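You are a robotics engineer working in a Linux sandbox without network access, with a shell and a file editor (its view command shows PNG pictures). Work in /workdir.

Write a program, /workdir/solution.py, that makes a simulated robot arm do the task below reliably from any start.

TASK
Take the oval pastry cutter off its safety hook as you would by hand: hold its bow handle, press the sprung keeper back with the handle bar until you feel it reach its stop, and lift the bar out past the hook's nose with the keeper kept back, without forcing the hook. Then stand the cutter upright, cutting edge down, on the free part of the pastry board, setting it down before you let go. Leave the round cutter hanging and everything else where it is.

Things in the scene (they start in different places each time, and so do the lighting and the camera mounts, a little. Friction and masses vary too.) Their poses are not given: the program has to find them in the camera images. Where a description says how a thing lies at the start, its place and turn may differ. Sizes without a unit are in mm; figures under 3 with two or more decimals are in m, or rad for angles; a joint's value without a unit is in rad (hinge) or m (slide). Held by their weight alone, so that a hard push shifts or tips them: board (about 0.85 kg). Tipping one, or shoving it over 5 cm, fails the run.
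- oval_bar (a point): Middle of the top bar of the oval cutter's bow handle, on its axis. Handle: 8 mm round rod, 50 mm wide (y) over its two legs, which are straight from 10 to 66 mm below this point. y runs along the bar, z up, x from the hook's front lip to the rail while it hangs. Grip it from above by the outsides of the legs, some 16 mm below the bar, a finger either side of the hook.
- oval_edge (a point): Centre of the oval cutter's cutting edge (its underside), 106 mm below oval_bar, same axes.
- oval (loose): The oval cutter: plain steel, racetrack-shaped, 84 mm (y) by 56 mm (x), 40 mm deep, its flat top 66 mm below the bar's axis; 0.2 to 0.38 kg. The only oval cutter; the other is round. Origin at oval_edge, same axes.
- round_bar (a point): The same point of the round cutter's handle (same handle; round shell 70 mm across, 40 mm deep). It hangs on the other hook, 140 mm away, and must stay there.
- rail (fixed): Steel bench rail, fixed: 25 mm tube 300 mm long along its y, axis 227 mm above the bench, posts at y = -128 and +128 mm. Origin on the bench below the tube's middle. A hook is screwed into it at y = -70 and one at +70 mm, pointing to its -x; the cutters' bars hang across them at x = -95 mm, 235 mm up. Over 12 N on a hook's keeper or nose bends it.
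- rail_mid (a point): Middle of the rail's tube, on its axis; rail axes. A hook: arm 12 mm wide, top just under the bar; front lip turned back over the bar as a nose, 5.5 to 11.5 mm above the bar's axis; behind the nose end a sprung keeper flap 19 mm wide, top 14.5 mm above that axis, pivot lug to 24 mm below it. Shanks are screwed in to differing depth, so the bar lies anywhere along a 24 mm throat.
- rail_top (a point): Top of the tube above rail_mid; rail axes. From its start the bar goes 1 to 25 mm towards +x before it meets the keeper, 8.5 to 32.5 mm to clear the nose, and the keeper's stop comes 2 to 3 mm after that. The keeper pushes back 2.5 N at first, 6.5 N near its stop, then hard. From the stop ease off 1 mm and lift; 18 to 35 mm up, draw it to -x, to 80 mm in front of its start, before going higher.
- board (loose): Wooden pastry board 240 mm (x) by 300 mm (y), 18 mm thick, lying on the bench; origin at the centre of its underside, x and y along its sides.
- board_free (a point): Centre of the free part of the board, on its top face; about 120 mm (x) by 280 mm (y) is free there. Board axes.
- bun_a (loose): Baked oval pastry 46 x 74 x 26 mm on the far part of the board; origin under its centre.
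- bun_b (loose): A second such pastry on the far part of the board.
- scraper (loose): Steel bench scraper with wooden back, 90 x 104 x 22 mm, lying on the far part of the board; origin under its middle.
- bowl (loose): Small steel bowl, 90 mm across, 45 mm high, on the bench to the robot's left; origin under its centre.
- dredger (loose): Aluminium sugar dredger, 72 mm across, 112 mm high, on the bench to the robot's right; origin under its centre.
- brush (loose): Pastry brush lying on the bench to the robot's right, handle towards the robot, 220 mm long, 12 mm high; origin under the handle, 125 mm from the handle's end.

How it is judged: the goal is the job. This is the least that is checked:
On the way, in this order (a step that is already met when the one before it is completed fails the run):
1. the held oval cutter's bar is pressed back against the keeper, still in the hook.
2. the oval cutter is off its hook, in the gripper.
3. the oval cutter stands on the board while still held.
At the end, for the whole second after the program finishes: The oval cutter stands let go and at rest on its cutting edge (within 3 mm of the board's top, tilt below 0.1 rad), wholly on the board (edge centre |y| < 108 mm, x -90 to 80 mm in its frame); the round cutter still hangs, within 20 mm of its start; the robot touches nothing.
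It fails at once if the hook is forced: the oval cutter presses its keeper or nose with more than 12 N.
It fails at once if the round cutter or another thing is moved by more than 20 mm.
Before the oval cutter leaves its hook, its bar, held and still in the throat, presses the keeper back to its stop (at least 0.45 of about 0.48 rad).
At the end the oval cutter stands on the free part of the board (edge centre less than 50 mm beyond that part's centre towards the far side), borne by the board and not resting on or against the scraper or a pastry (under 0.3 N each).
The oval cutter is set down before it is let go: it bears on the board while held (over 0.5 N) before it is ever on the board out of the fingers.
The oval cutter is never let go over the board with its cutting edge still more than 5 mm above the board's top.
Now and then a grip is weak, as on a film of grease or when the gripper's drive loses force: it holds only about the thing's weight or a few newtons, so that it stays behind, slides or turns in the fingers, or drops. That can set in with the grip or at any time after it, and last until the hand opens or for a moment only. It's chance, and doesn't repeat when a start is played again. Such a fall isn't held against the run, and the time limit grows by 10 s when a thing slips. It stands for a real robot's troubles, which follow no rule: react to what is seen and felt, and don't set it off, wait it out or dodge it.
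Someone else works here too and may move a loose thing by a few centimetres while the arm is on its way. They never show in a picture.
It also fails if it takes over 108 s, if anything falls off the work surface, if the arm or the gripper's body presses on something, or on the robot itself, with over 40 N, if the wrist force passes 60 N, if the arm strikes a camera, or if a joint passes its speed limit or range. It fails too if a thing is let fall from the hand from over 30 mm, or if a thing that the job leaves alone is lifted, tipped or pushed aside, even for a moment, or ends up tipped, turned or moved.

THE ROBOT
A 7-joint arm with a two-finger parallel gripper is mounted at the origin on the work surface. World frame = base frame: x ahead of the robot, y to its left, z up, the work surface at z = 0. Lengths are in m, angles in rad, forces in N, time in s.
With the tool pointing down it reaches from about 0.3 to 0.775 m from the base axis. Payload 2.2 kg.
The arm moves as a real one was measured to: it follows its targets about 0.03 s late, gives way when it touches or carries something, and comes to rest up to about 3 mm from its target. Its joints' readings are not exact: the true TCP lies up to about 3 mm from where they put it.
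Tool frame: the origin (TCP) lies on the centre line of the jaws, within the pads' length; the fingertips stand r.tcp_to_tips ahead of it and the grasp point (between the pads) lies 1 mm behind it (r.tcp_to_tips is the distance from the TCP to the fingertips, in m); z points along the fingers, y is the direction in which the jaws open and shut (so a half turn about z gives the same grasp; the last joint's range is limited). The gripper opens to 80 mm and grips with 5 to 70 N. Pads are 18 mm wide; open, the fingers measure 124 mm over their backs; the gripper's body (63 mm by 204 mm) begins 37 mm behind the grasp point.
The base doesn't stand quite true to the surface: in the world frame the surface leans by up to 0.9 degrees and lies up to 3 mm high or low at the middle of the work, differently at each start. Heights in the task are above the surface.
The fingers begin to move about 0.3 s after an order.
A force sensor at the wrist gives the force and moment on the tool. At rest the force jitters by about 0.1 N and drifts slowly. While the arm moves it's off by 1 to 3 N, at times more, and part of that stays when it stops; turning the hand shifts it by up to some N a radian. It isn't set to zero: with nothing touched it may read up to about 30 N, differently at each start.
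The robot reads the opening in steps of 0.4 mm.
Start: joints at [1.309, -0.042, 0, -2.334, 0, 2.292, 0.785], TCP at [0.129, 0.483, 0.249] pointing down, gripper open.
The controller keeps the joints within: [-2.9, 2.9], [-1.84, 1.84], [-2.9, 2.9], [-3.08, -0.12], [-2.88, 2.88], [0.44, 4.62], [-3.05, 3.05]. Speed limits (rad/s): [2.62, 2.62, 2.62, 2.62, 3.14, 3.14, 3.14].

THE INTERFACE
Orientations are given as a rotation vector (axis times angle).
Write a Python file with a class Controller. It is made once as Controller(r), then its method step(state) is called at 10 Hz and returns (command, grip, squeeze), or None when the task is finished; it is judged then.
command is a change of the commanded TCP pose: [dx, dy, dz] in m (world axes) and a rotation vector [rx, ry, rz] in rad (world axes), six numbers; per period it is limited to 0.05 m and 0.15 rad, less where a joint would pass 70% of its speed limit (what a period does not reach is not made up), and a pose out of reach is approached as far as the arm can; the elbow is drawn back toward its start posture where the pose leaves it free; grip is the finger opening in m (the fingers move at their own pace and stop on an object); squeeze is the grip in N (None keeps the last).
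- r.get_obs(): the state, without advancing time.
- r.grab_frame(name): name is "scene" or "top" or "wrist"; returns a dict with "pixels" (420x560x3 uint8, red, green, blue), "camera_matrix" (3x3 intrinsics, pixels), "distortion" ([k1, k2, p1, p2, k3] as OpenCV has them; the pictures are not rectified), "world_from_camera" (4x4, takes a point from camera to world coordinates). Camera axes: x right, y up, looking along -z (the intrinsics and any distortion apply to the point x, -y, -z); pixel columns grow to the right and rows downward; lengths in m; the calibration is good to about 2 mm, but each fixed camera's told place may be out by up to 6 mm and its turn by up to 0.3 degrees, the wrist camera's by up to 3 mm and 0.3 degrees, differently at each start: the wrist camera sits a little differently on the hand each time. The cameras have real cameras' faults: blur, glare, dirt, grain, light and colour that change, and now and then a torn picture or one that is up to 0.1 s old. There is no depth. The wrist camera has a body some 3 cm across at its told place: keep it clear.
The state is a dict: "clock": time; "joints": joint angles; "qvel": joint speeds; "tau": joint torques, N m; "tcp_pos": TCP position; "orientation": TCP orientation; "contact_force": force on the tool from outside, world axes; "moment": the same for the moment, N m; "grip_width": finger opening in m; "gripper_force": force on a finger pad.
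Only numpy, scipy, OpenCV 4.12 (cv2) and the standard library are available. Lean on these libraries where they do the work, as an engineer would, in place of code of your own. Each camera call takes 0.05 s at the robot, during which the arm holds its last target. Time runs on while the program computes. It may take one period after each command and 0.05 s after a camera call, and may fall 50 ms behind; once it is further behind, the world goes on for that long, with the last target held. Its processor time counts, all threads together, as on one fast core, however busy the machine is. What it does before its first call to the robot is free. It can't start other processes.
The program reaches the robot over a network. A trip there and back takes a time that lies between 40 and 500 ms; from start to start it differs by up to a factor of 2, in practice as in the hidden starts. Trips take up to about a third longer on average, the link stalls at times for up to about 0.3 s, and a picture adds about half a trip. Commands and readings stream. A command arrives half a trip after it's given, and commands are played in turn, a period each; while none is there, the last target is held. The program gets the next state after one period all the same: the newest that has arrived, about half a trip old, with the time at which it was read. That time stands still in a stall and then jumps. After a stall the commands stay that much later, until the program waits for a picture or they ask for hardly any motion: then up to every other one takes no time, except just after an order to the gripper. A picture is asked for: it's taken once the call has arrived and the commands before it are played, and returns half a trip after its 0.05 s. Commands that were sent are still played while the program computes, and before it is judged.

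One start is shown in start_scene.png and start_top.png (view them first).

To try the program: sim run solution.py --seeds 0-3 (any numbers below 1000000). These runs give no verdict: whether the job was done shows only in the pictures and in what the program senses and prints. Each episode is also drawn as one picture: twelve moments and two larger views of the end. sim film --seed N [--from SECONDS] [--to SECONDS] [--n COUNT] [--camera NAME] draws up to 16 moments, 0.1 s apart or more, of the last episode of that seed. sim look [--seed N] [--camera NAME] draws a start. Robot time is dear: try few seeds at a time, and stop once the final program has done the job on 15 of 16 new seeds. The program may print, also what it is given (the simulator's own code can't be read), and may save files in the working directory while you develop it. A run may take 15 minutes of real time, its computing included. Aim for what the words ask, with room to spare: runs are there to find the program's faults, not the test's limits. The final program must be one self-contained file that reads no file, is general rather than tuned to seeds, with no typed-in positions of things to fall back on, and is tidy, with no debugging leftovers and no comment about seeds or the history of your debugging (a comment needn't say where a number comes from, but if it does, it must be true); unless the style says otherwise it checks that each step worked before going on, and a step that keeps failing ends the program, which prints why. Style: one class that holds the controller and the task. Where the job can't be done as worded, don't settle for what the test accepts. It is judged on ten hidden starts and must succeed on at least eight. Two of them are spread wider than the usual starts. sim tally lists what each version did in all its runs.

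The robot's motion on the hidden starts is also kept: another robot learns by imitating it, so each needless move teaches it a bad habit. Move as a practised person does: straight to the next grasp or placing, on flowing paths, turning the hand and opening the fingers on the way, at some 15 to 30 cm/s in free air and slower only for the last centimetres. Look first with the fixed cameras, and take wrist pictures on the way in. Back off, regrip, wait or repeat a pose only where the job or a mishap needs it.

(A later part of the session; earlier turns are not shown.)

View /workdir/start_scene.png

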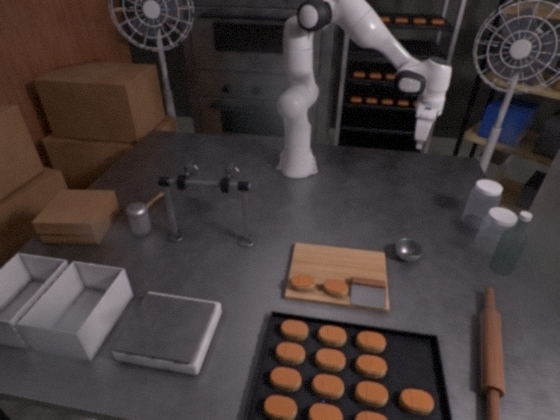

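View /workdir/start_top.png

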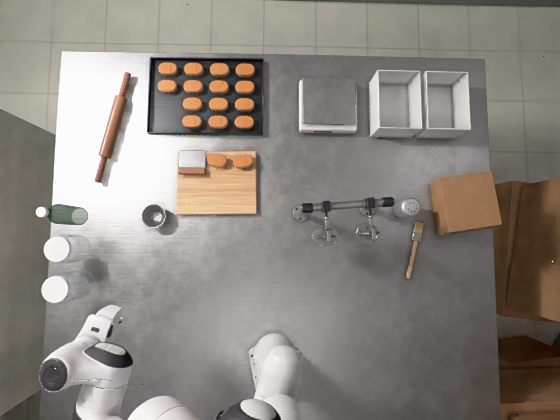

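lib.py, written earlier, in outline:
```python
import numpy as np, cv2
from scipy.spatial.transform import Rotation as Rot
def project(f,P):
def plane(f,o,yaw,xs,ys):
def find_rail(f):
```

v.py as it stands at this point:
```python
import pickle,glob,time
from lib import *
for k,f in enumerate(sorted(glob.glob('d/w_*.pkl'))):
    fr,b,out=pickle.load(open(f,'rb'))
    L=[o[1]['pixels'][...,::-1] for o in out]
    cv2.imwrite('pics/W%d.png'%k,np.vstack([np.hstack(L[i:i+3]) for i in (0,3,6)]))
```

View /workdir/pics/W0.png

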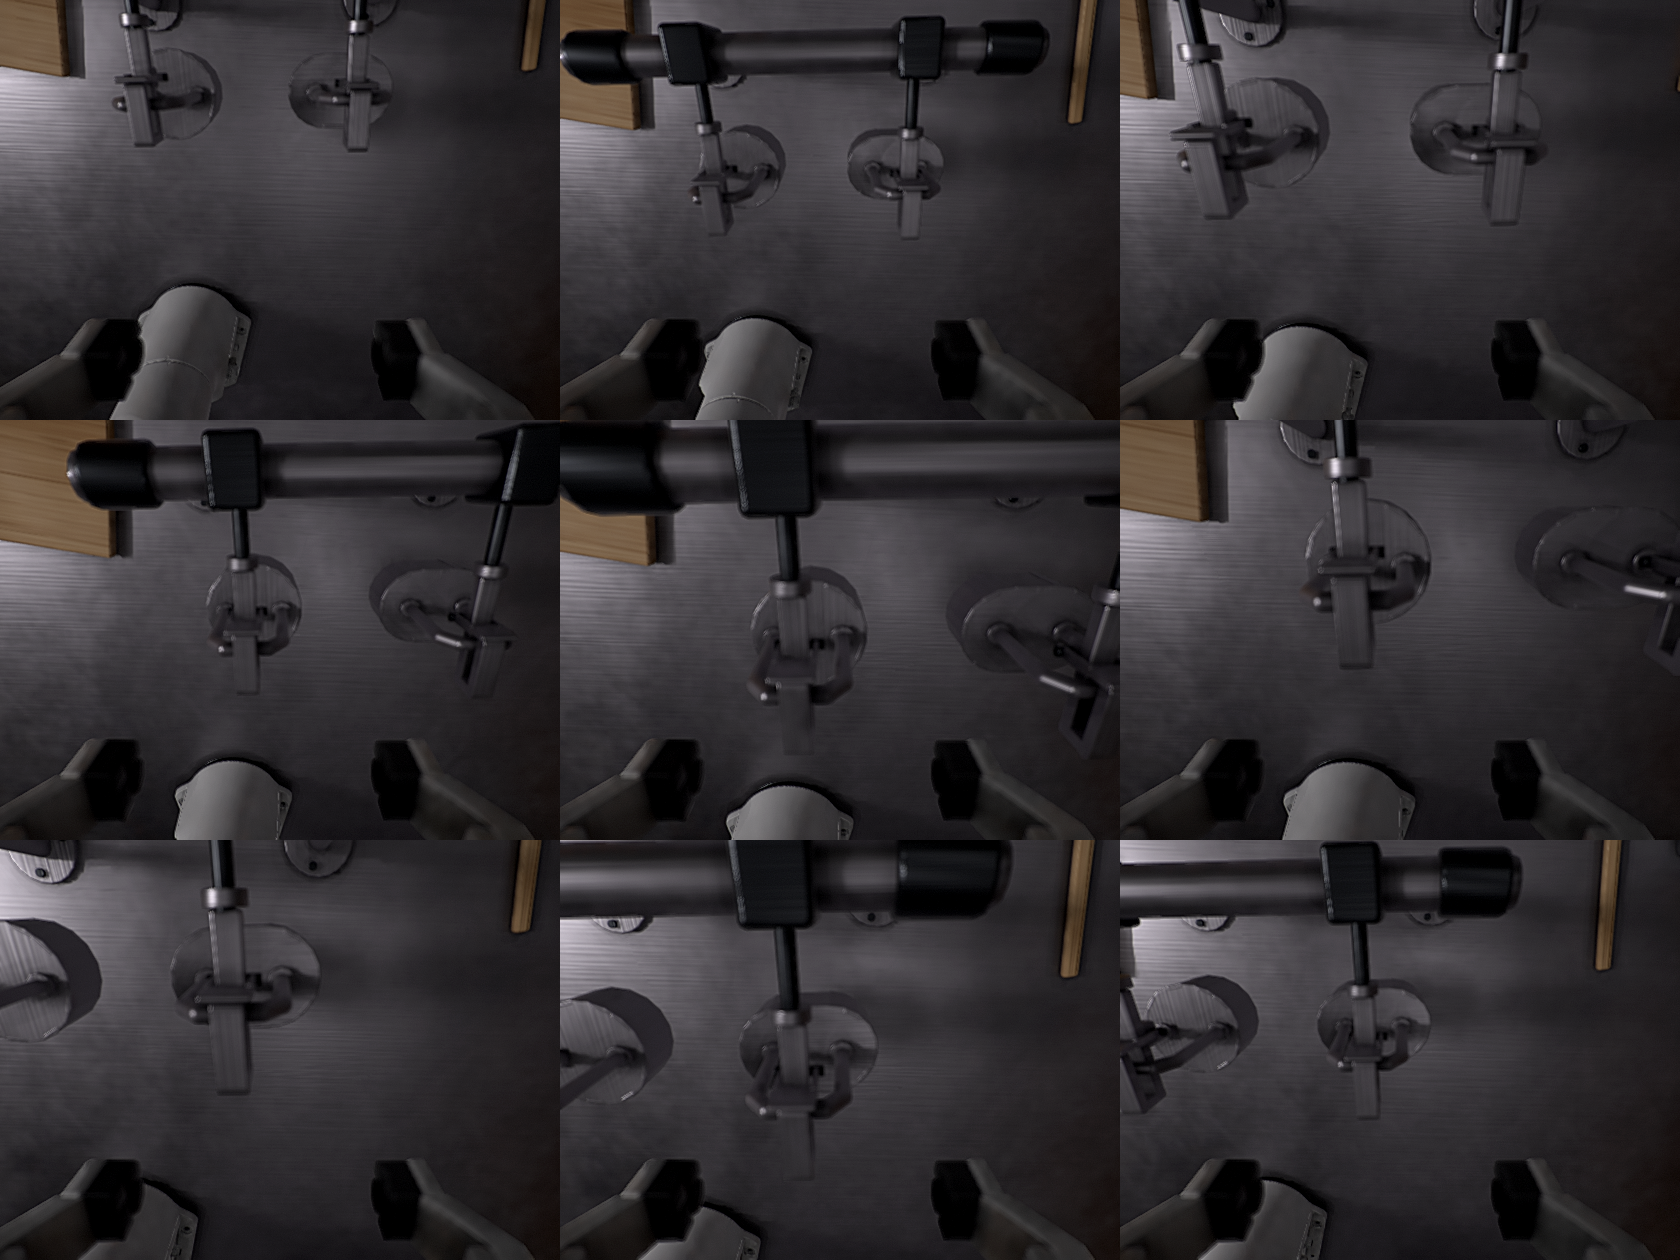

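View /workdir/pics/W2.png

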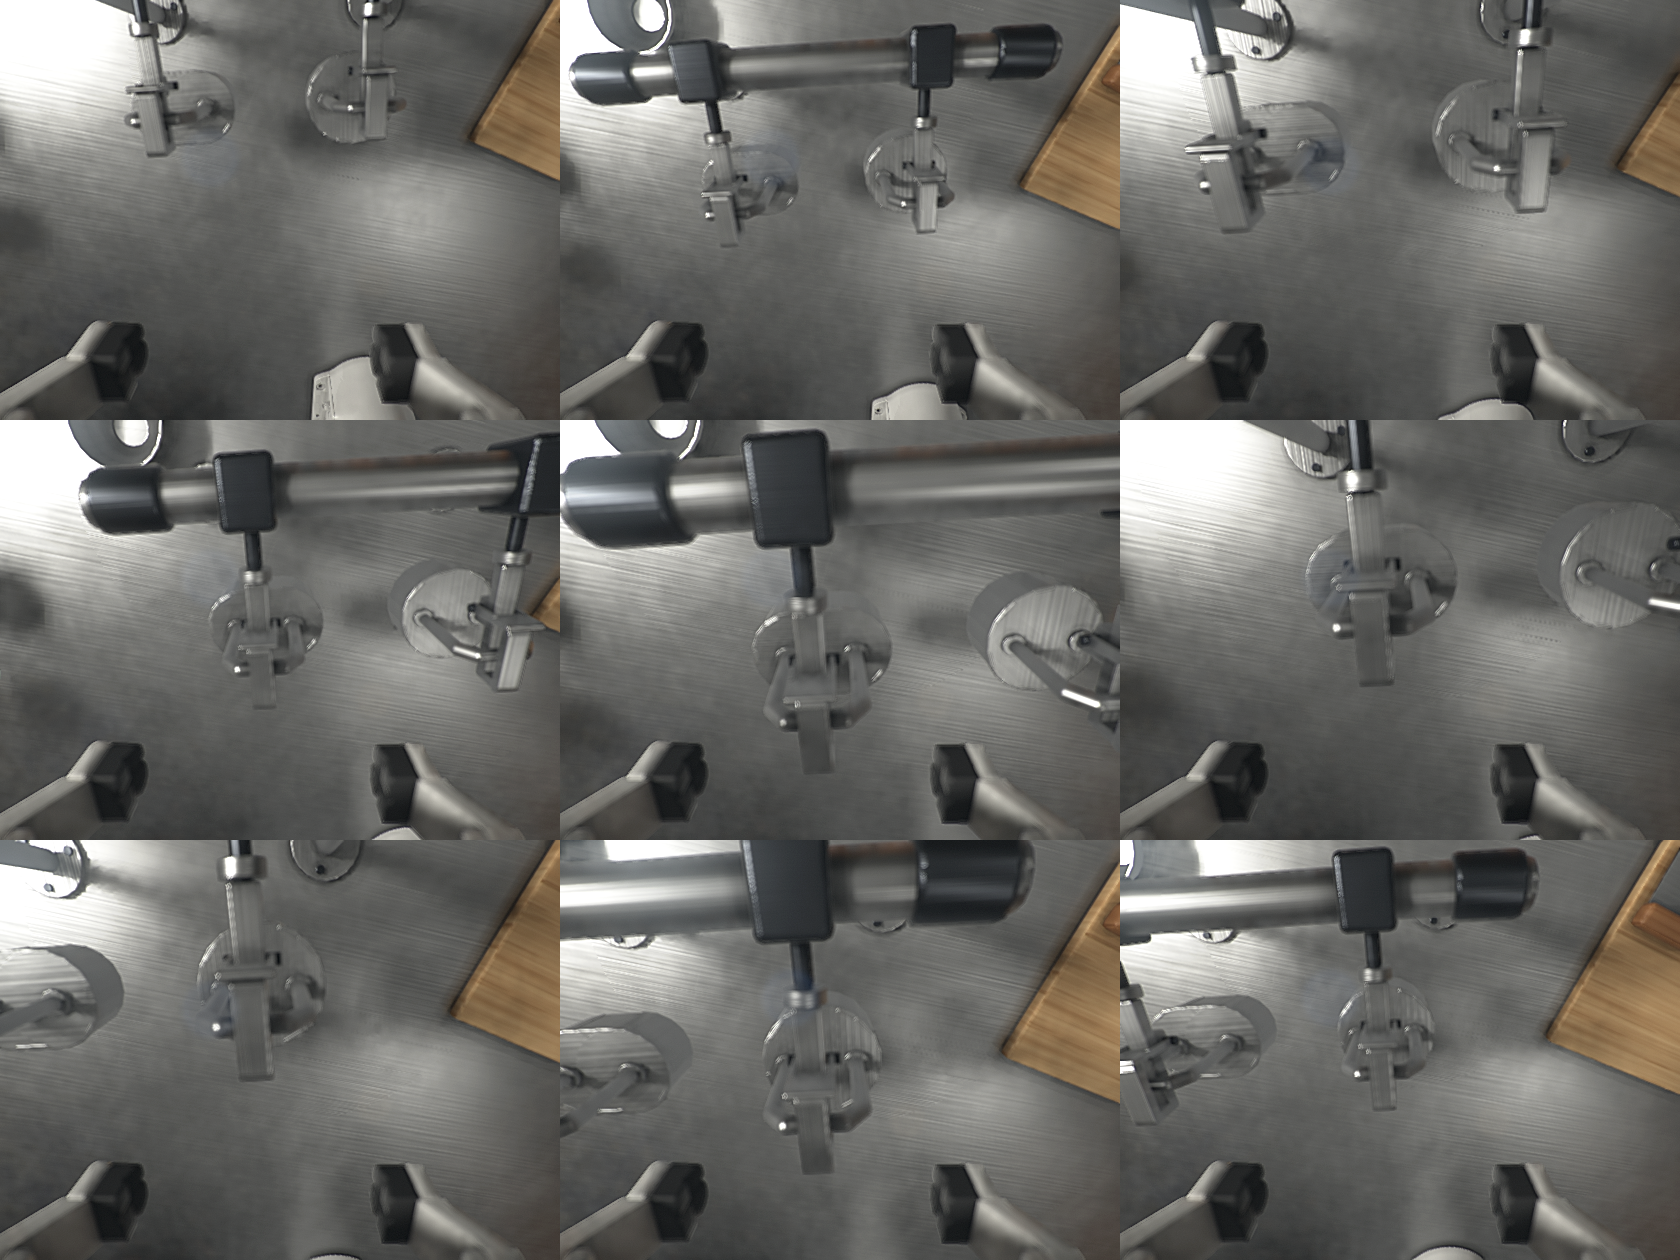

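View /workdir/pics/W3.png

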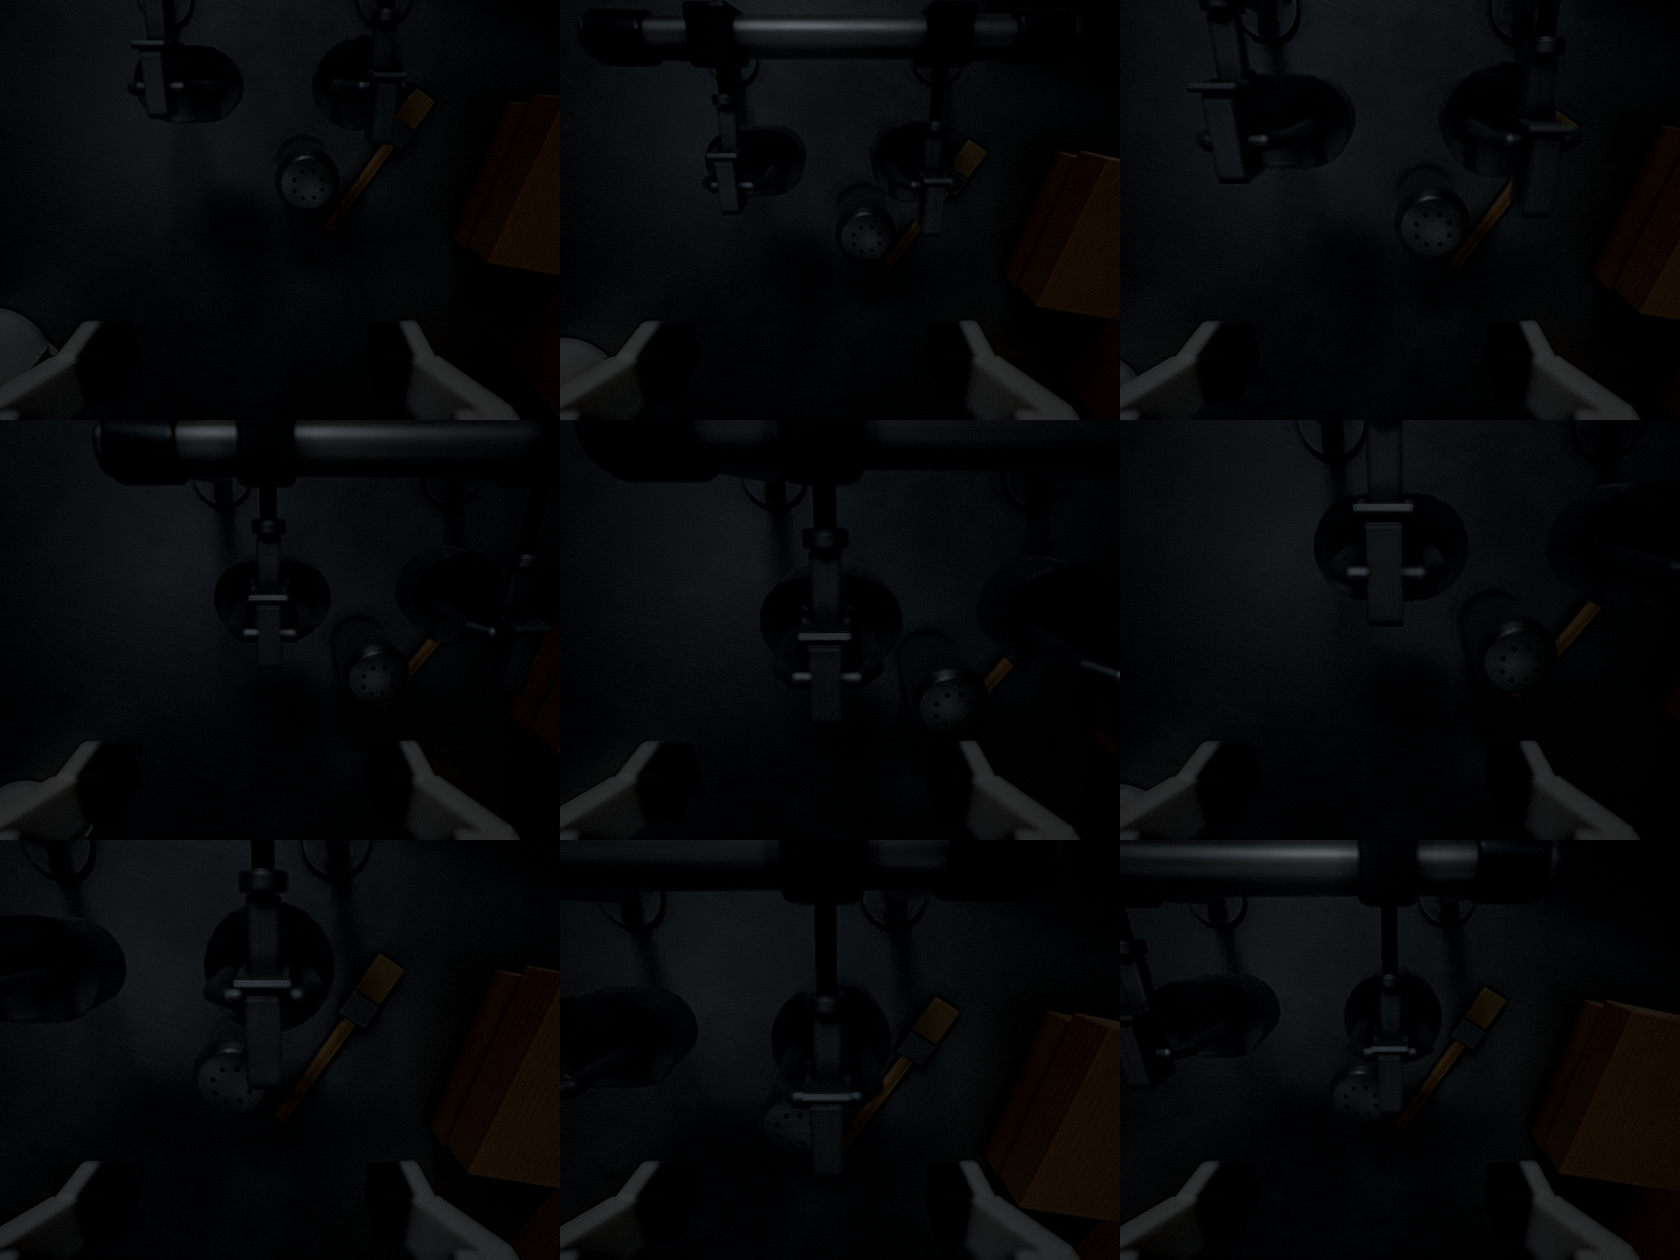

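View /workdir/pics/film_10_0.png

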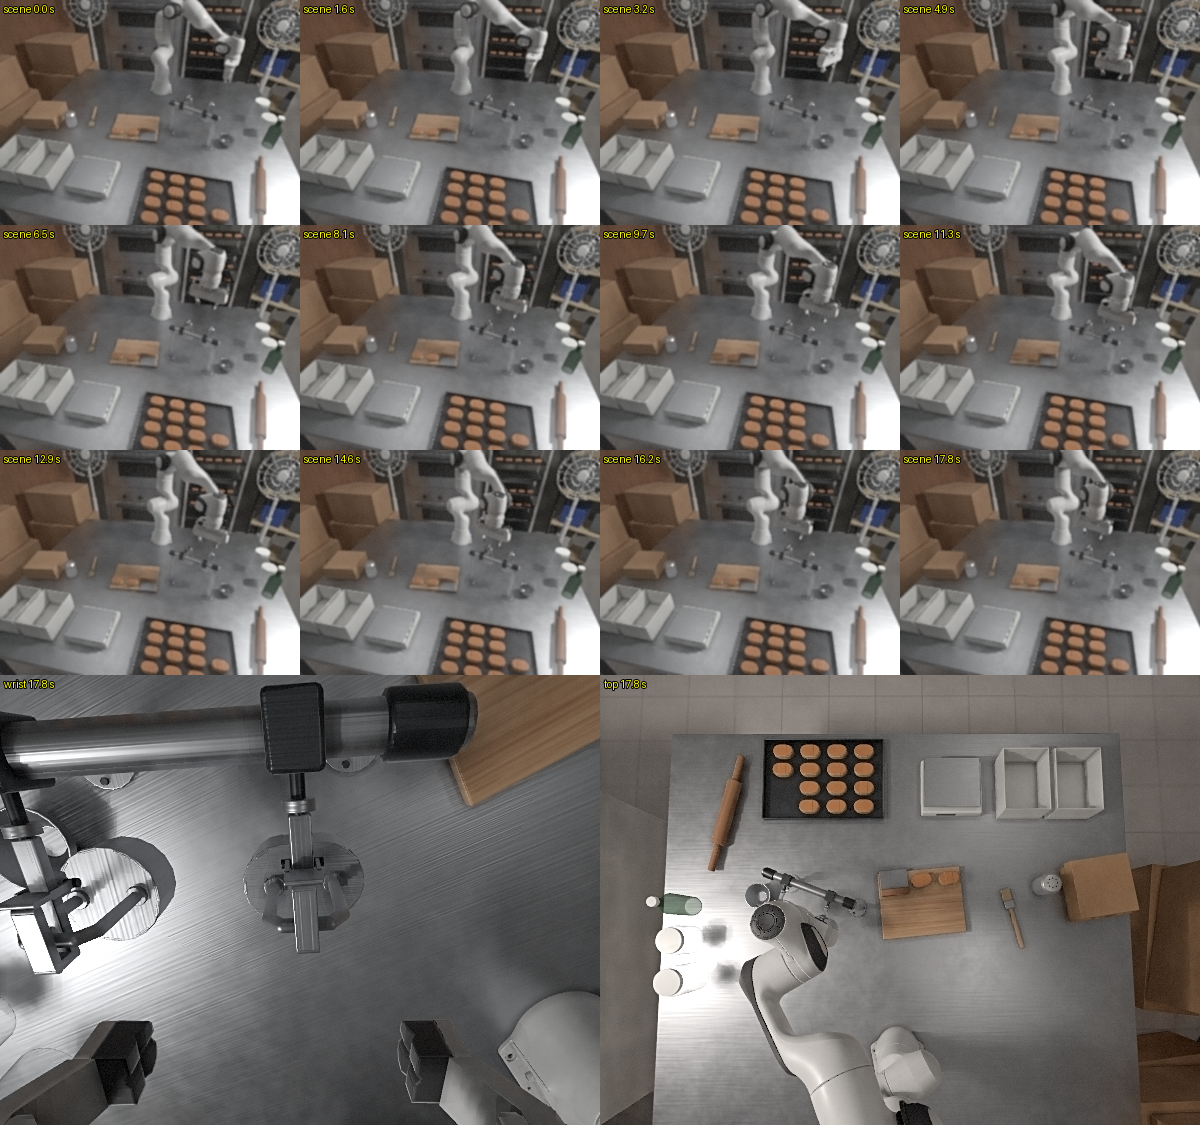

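```bash
cd /workdir; cat > v.py <<'E'
import pickle,glob,time
from lib import *
L=[]
for k,f in enumerate(sorted(glob.glob('d/w_*.pkl'))):
    fr,b,out=pickle.load(open(f,'rb'))
    def en(im):
        g=np.log(im.astype(np.float32).mean(2)+3); g-=cv2.GaussianBlur(g,(0,0),40)*.7
        lo,hi=np.percentile(g,[1,99.5]);return np.clip((g-lo)/(hi-lo)*255,0,255).astype(np.uint8)
    a=cv2.resize(en(out[1][1]['pixels'])[:280],None,fx=1.7,fy=1.7,interpolation=cv2.INTER_CUBIC)
    L.append(a)
    if k in(1,2):
        cv2.imwrite('pics/Z%d.png'%k,np.hstack([cv2.resize(en(out[i][1]['pixels'])[:380,x0:x0+w],None,fx=3,fy=3,interpolation=cv2.INTER_CUBIC) for i,x0,w in((4,160,200),(5,160,200),(3,360,200))]))
cv2.imwrite('pics/T.png',np.vstack([np.hstack(L[:2]),np.hstack(L[2:])]))
E
python3 v.py
```

View /workdir/pics/T.png

View /workdir/pics/Z2.png

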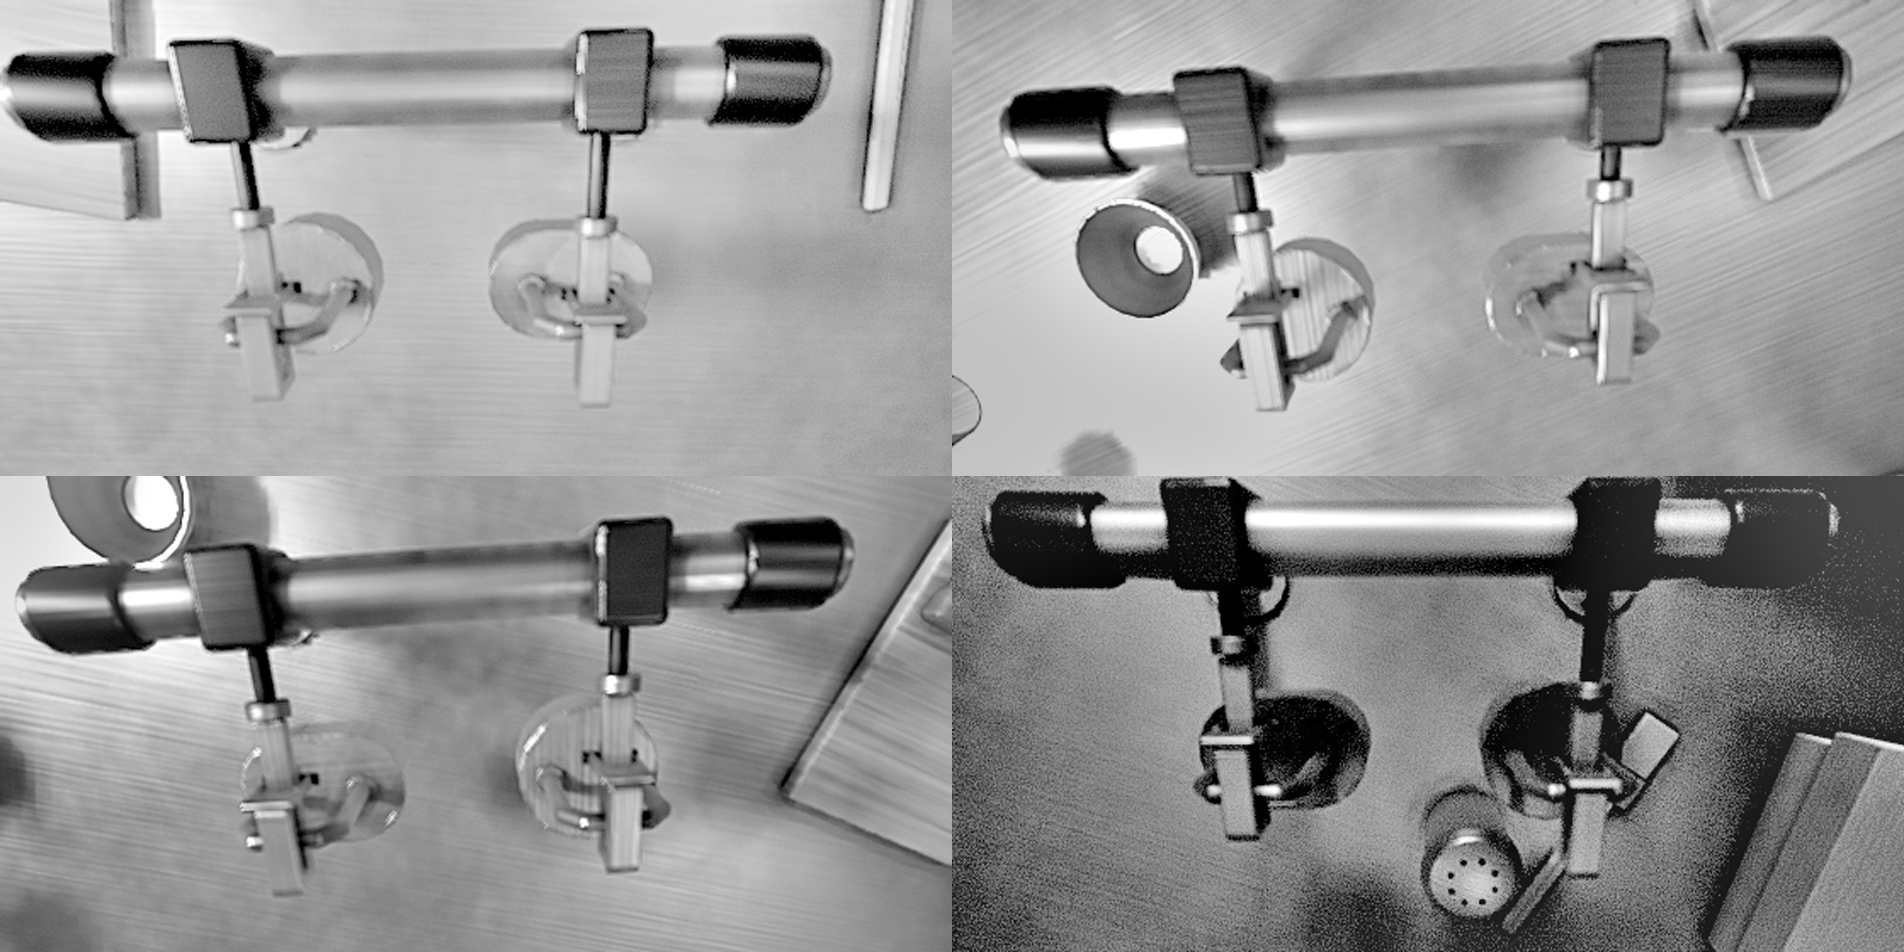

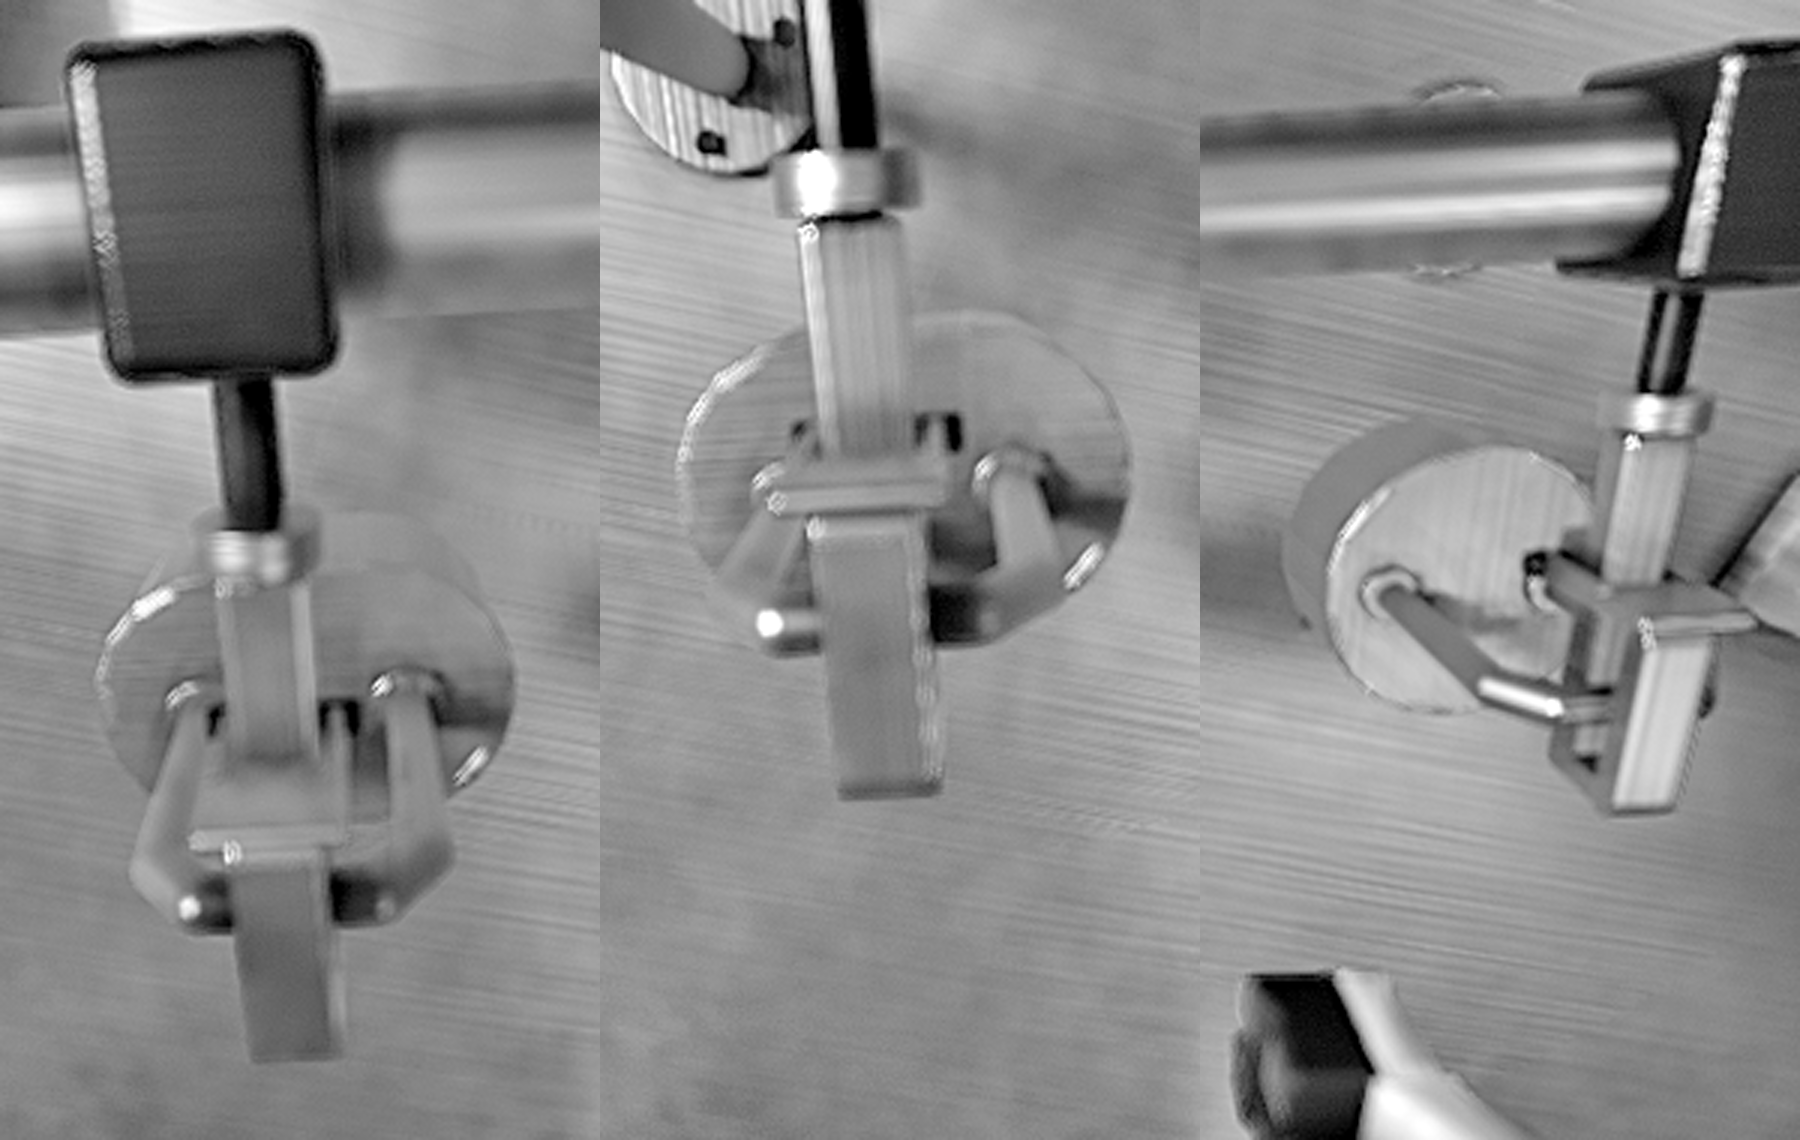

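```bash
cd /workdir; cat > mod.py <<'E'
from lib import *
from scipy.optimize import minimize
from scipy.ndimage import map_coordinates
D0=dict(capr=15,cap0=110,cap1=146,cx=16,cy=11,cz=16,sr=3.5,sz=0,nose0=-30,nose1=5,kx=8,ky=9.5,ch=13,tube=12.5,top=66,ow=28,ol=14,rr=35,leg=21,col0=38,col1=44,colr=8)
def seg(a,b,r=0,n=6):
    a,b=np.array(a,float),np.array(b,float); u=(np.arange(n)+.5)/n
    return np.c_[a+u[:,None]*(b-a),np.tile((b-a)/np.linalg.norm(b-a),(n,1)),np.full(n,r)]
def rod(a,b,r): return [seg(a,b,r),seg(a,b,-r)]
def arc(c,e1,e2,a0,a1,k,n=6):
    a=np.radians(a0+(a1-a0)*(np.arange(n*k)+.5)/(n*k))[:,None]; e1,e2=np.array(e1,float),np.array(e2,float)
    t=-np.sin(a)*e1+np.cos(a)*e2
    return list(np.c_[c+np.cos(a)*e1+np.sin(a)*e2,t/np.linalg.norm(t,axis=1)[:,None],0*a].reshape(k,n,7))
def rail(d):
    S=[]
    for s in(-1,1):
        for a,b in((0,25),(25,50),(87,105)): S+=rod((0,s*a,0),(0,s*b,0),d['tube'])
        m=(d['cap0']+d['cap1'])/2
        S+=rod((0,s*(d['cap0']+3),0),(0,s*m,0),d['capr'])+rod((0,s*m,0),(0,s*(d['cap1']-4),0),d['capr'])
        S+=arc((0,s*d['cap0'],0),(12.5,0,0),(0,0,12.5),30,150,2)+arc((0,s*d['cap1'],0),(14,0,0),(0,0,14),30,150,2)
        x,y,z=d['cx'],d['cy'],d['cz']
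        for q in(-1,1):
            S+=[seg((q*x,s*70-y+2,z),(q*x,s*70+y-2,z)),seg((-x+2,s*70+q*y,z),(0,s*70+q*y,z)),seg((0,s*70+q*y,z),(x-2,s*70+q*y,z))]
        S+=rod((-21,s*70,d['sz']),(-32,s*70,d['sz']),d['sr'])
    return np.array(S)
def hook(d):  # origin: bar axis when touching keeper
    S=[]
    for q in(-1,1):
        S+=[seg((d['nose0']+2,q*6,11.5),(-13,q*6,11.5)),seg((-13,q*6,11.5),(d['nose1']-2,q*6,11.5)),seg((18,q*6,-4),(d['col0']-2,q*6,-4))]
    S+=[seg((d['nose0'],-5,11.5),(d['nose0'],5,11.5)),seg((d['kx']-3,-8,14.5),(d['kx']-3,8,14.5)),seg((d['kx'],-8,14.5),(d['kx'],8,14.5))]
    r=d['colr']
    for x in('col0','col1'):S+=arc((d[x],0,-8),(0,r,0),(0,0,r),30,150,1)
    return np.array(S)
def handle(d):
    S=[]
    for q in(-1,1):
        l=q*d['leg']
        S+=rod((0,l,-12),(0,l,-35),4)+rod((0,l,-35),(0,l,-58),4)+rod((0,q*7,0),(0,q*d['ch'],0),4)+rod((0,q*d['ch'],0),(0,l,-10),4)
    return np.array(S)
def shell(d,oval):
    r,l=(d['ow'],d['ol']) if oval else (d['rr'],0); z=-d['top']; S=[]
    for q in(-1,1):
        S+=arc((0,q*l,z),(r,0,0),(0,q*r,0),0,180,6)
        S+=arc((0,q*l,z-40),(r,0,0),(0,q*r,0),0,60,2)
        if oval:S+=[seg((q*r,-l,z),(q*r,l,z))]
    return np.array(S)
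def at(S,p): S=S.copy();S[...,:3]+=p;return S
def grad(f,sig):
    g=f['pixels'].astype(np.float32).mean(2); g=np.log(cv2.GaussianBlur(g,(0,0),sig)+4)
    gx,gy=cv2.Sobel(g,-1,1,0,scale=1/8),cv2.Sobel(g,-1,0,1,scale=1/8); m=np.hypot(gx,gy)
    n=.5*m+cv2.GaussianBlur(m,(0,0),6+sig)*.7+np.median(m)*2
    return np.dstack([gx/n,gy/n])
def pts(f,S,p):
    R=Rot.from_euler('xyz',p[3:6]).as_matrix(); C=np.asarray(f['world_from_camera'])[:3,3]
    P=S[...,:3]@R.T*1e-3+p[:3];T=S[...,3:6]@R.T
    n=np.cross(T,P-C);P=P+n/np.linalg.norm(n,axis=-1,keepdims=True)*S[...,6:]*1e-3
    uv=project(f,P);t=project(f,P+T*1e-3)-uv;t/=np.linalg.norm(t,axis=-1,keepdims=True)
    return uv,t[...,::-1]*[1,-1]
def score(f,G,S,p):
    uv,n=pts(f,S,p)
    g=np.stack([map_coordinates(G[...,k],[uv[...,1],uv[...,0]],order=1) for k in(0,1)],-1)
    return np.abs((g*n).sum(-1).mean(-1))
def en(im):
    g=np.log(im.astype(np.float32).mean(2)+3); g-=cv2.GaussianBlur(g,(0,0),40)*.7
    lo,hi=np.percentile(g,[1,99.5]);return cv2.cvtColor(np.clip((g-lo)/(hi-lo)*255,0,255).astype(np.uint8),cv2.COLOR_GRAY2BGR)
def draw(f,S,p,k=2):
    im=cv2.resize(en(f['pixels']),None,fx=k,fy=k,interpolation=cv2.INTER_CUBIC)
    for u in pts(f,S,p)[0].reshape(-1,2): cv2.circle(im,tuple(np.round((u+.5)*k-.5).astype(int).tolist()),1,(0,0,255),-1)
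    return im
def full(d,side,th):
    return np.concatenate([rail(d)]+[x for s,t in zip((-1,1),th) for x in(at(hook(d),(-95+t,s*70,8)),at(handle(d),(-95,s*70,8)),at(shell(d,s==side),(-95,s*70,8)))])
E
cat > fit.py <<'E'
import pickle,glob
from mod import *
sc=np.array([1e-3]*3+[.01]*3)
sides=[-1,-1,1,1]; D=dict(D0); res=[]
data=[pickle.load(open(f,'rb')) for f in sorted(glob.glob('d/w_*.pkl'))]
def nm(fn,x,st): 
    return minimize(fn,x,method='Nelder-Mead',options=dict(initial_simplex=np.vstack([x,x+np.eye(len(x))*st]),xatol=.05,fatol=1e-3,maxfev=400)).x
GG=[]
for (fr,b,out),side in zip(data,sides):
    p=np.array([b[0],b[1],.227,0,0,b[2]]); F=[o[1] for o in out]; S=rail(D)
    for sig in(6,3,1.5):
        G=[grad(f,sig) for f in F]; ix=[0,1,2,5]
        def mk(x): q=p.copy();q[ix]+=x*sc[ix];return q
        p=mk(nm(lambda x:-sum(score(F[i],G[i],S,mk(x)).sum() for i in(1,3,8)),np.zeros(4),sig))
    GG.append([grad(f,1.2) for f in F]);res.append([p,[13,13]]);print(p,b)
def tot(k,D,p,th): 
    S=full(D,sides[k],th);return sum(score(o[1],G,S,p).sum() for o,G in zip(data[k][2],GG[k]))
for it in range(3):
    for k in range(4):
        p,th=res[k]
        for j in(0,1):
            ts=np.arange(-2,29,.5);v=[sum(score(o[1],G,at(hook(D),(-95+t,(2*j-1)*70,8)),p).sum() for o,G in zip(data[k][2],GG[k])) for t in ts];th[j]=ts[np.argmax(v)]
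        S=full(D,sides[k],th)
        p=p+sc*nm(lambda x:-sum(score(o[1],G,S,p+sc*x).sum() for o,G in zip(data[k][2],GG[k])),np.zeros(6),1);res[k][0]=p;print(p.round(4),th)
    for key in D:
        vs=D[key]+np.arange(-4,4.1,.5)*(1 if it==0 else .5); v=[sum(tot(k,{**D,key:x},*res[k]) for k in range(4)) for x in vs];D[key]=float(vs[np.argmax(v)])
    print(D)
pickle.dump((D,res),open('fit.pkl','wb'))
cv2.imwrite('pics/T.png',np.vstack([np.hstack([draw(data[k][2][i][1],full(D,sides[k],res[k][1]),res[k][0])[:720,100:] for i in(1,4)]) for k in(1,2)]))
E
time python3 fit.py
```

View /workdir/pics/T.png

```text
[ 0.47316234 -0.10788228  0.22307378  0.          0.          0.0557987 ] (np.float64(0.47400000000000014), np.float64(-0.12199999999999955), np.float64(0.03490658503988659))
[ 0.53486079  0.26371086  0.23349112  0.          0.         -0.35545716] (np.float64(0.5430000000000001), np.float64(0.2650000000000008), np.float64(-0.4188790204786391))
[0.56205096 0.2906877  0.23108726 0.         0.         0.26675139] (np.float64(0.5700000000000003), np.float64(0.2860000000000008), np.float64(0.20943951023931956))
[ 0.64419017 -0.26767227  0.22485558  0.          0.          0.34838822] (np.float64(0.6360000000000003), np.float64(-0.2689999999999997), np.float64(0.3490658503988659))
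[ 0.4728 -0.1082  0.2241  0.0007 -0.0111  0.0558] [np.float64(1.5), np.float64(6.5)]
[ 0.5343  0.2626  0.2332  0.0051  0.001  -0.3535] [np.float64(21.0), np.float64(19.0)]
[ 0.5617  0.2921  0.2293  0.0062 -0.0062  0.2669] [np.float64(15.0), np.float64(13.0)]
[ 0.6452 -0.2681  0.2282  0.002  -0.0069  0.3507] [np.float64(-0.5), np.float64(16.5)]
{'capr': 15.5, 'cap0': 111.0, 'cap1': 144.5, 'cx': 17.0, 'cy': 12.5, 'cz': 16.5, 'sr': 4.0, 'sz': 0.0, 'nose0': -30.5, 'nose1': 1.0, 'kx': 8.5, 'ky': 5.5, 'ch': 13.5, 'tube': 12.5, 'top': 66.0, 'ow': 28.5, 'ol': 14.5, 'rr': 35.5, 'leg': 21.0, 'col0': 35.5, 'col1': 44.0, 'colr': 4.0}
[ 0.4727 -0.1085  0.2244  0.0043 -0.0105  0.0534] [np.float64(2.0), np.float64(8.0)]
[ 0.5342  0.2623  0.2335  0.0076  0.0027 -0.3536] [np.float64(21.5), np.float64(19.0)]
[ 0.5617  0.2919  0.229   0.0073 -0.0015  0.2667] [np.float64(15.0), np.float64(13.0)]
[ 0.6452 -0.2681  0.2271  0.0027  0.0044  0.3497] [np.float64(1.5), np.float64(16.0)]
{'capr': 15.5, 'cap0': 111.0, 'cap1': 144.75, 'cx': 17.0, 'cy': 12.5, 'cz': 16.5, 'sr': 4.0, 'sz': 0.0, 'nose0': -31.0, 'nose1': 0.0, 'kx': 8.5, 'ky': 3.5, 'ch': 13.25, 'tube': 12.5, 'top': 66.25, 'ow': 28.5, 'ol': 14.5, 'rr': 35.75, 'leg': 21.0, 'col0': 35.5, 'col1': 43.75, 'colr': 4.0}
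[ 0.4727 -0.1084  0.2242  0.0049 -0.0086  0.0535] [np.float64(2.0), np.float64(8.5)]
[ 0.5342  0.2623  0.2335  0.008   0.0044 -0.3534] [np.float64(21.5), np.float64(19.0)]
[ 0.5617  0.292   0.2289  0.0084 -0.0018  0.2666] [np.float64(15.0), np.float64(13.0)]
[ 0.6453 -0.2682  0.227   0.0041  0.0071  0.3492] [np.float64(1.5), np.float64(18.5)]
{'capr': 15.5, 'cap0': 111.0, 'cap1': 144.75, 'cx': 17.0, 'cy': 12.5, 'cz': 16.75, 'sr': 4.0, 'sz': 0.0, 'nose0': -31.5, 'nose1': -0.5, 'kx': 8.5, 'ky': 1.5, 'ch': 13.25, 'tube': 12.5, 'top': 66.5, 'ow': 28.5, 'ol': 14.5, 'rr': 36.0, 'leg': 21.0, 'col0': 36.0, 'col1': 43.5, 'colr': 3.0}

real	1m19.872s
user	1m19.892s
sys	0m0.476s
```

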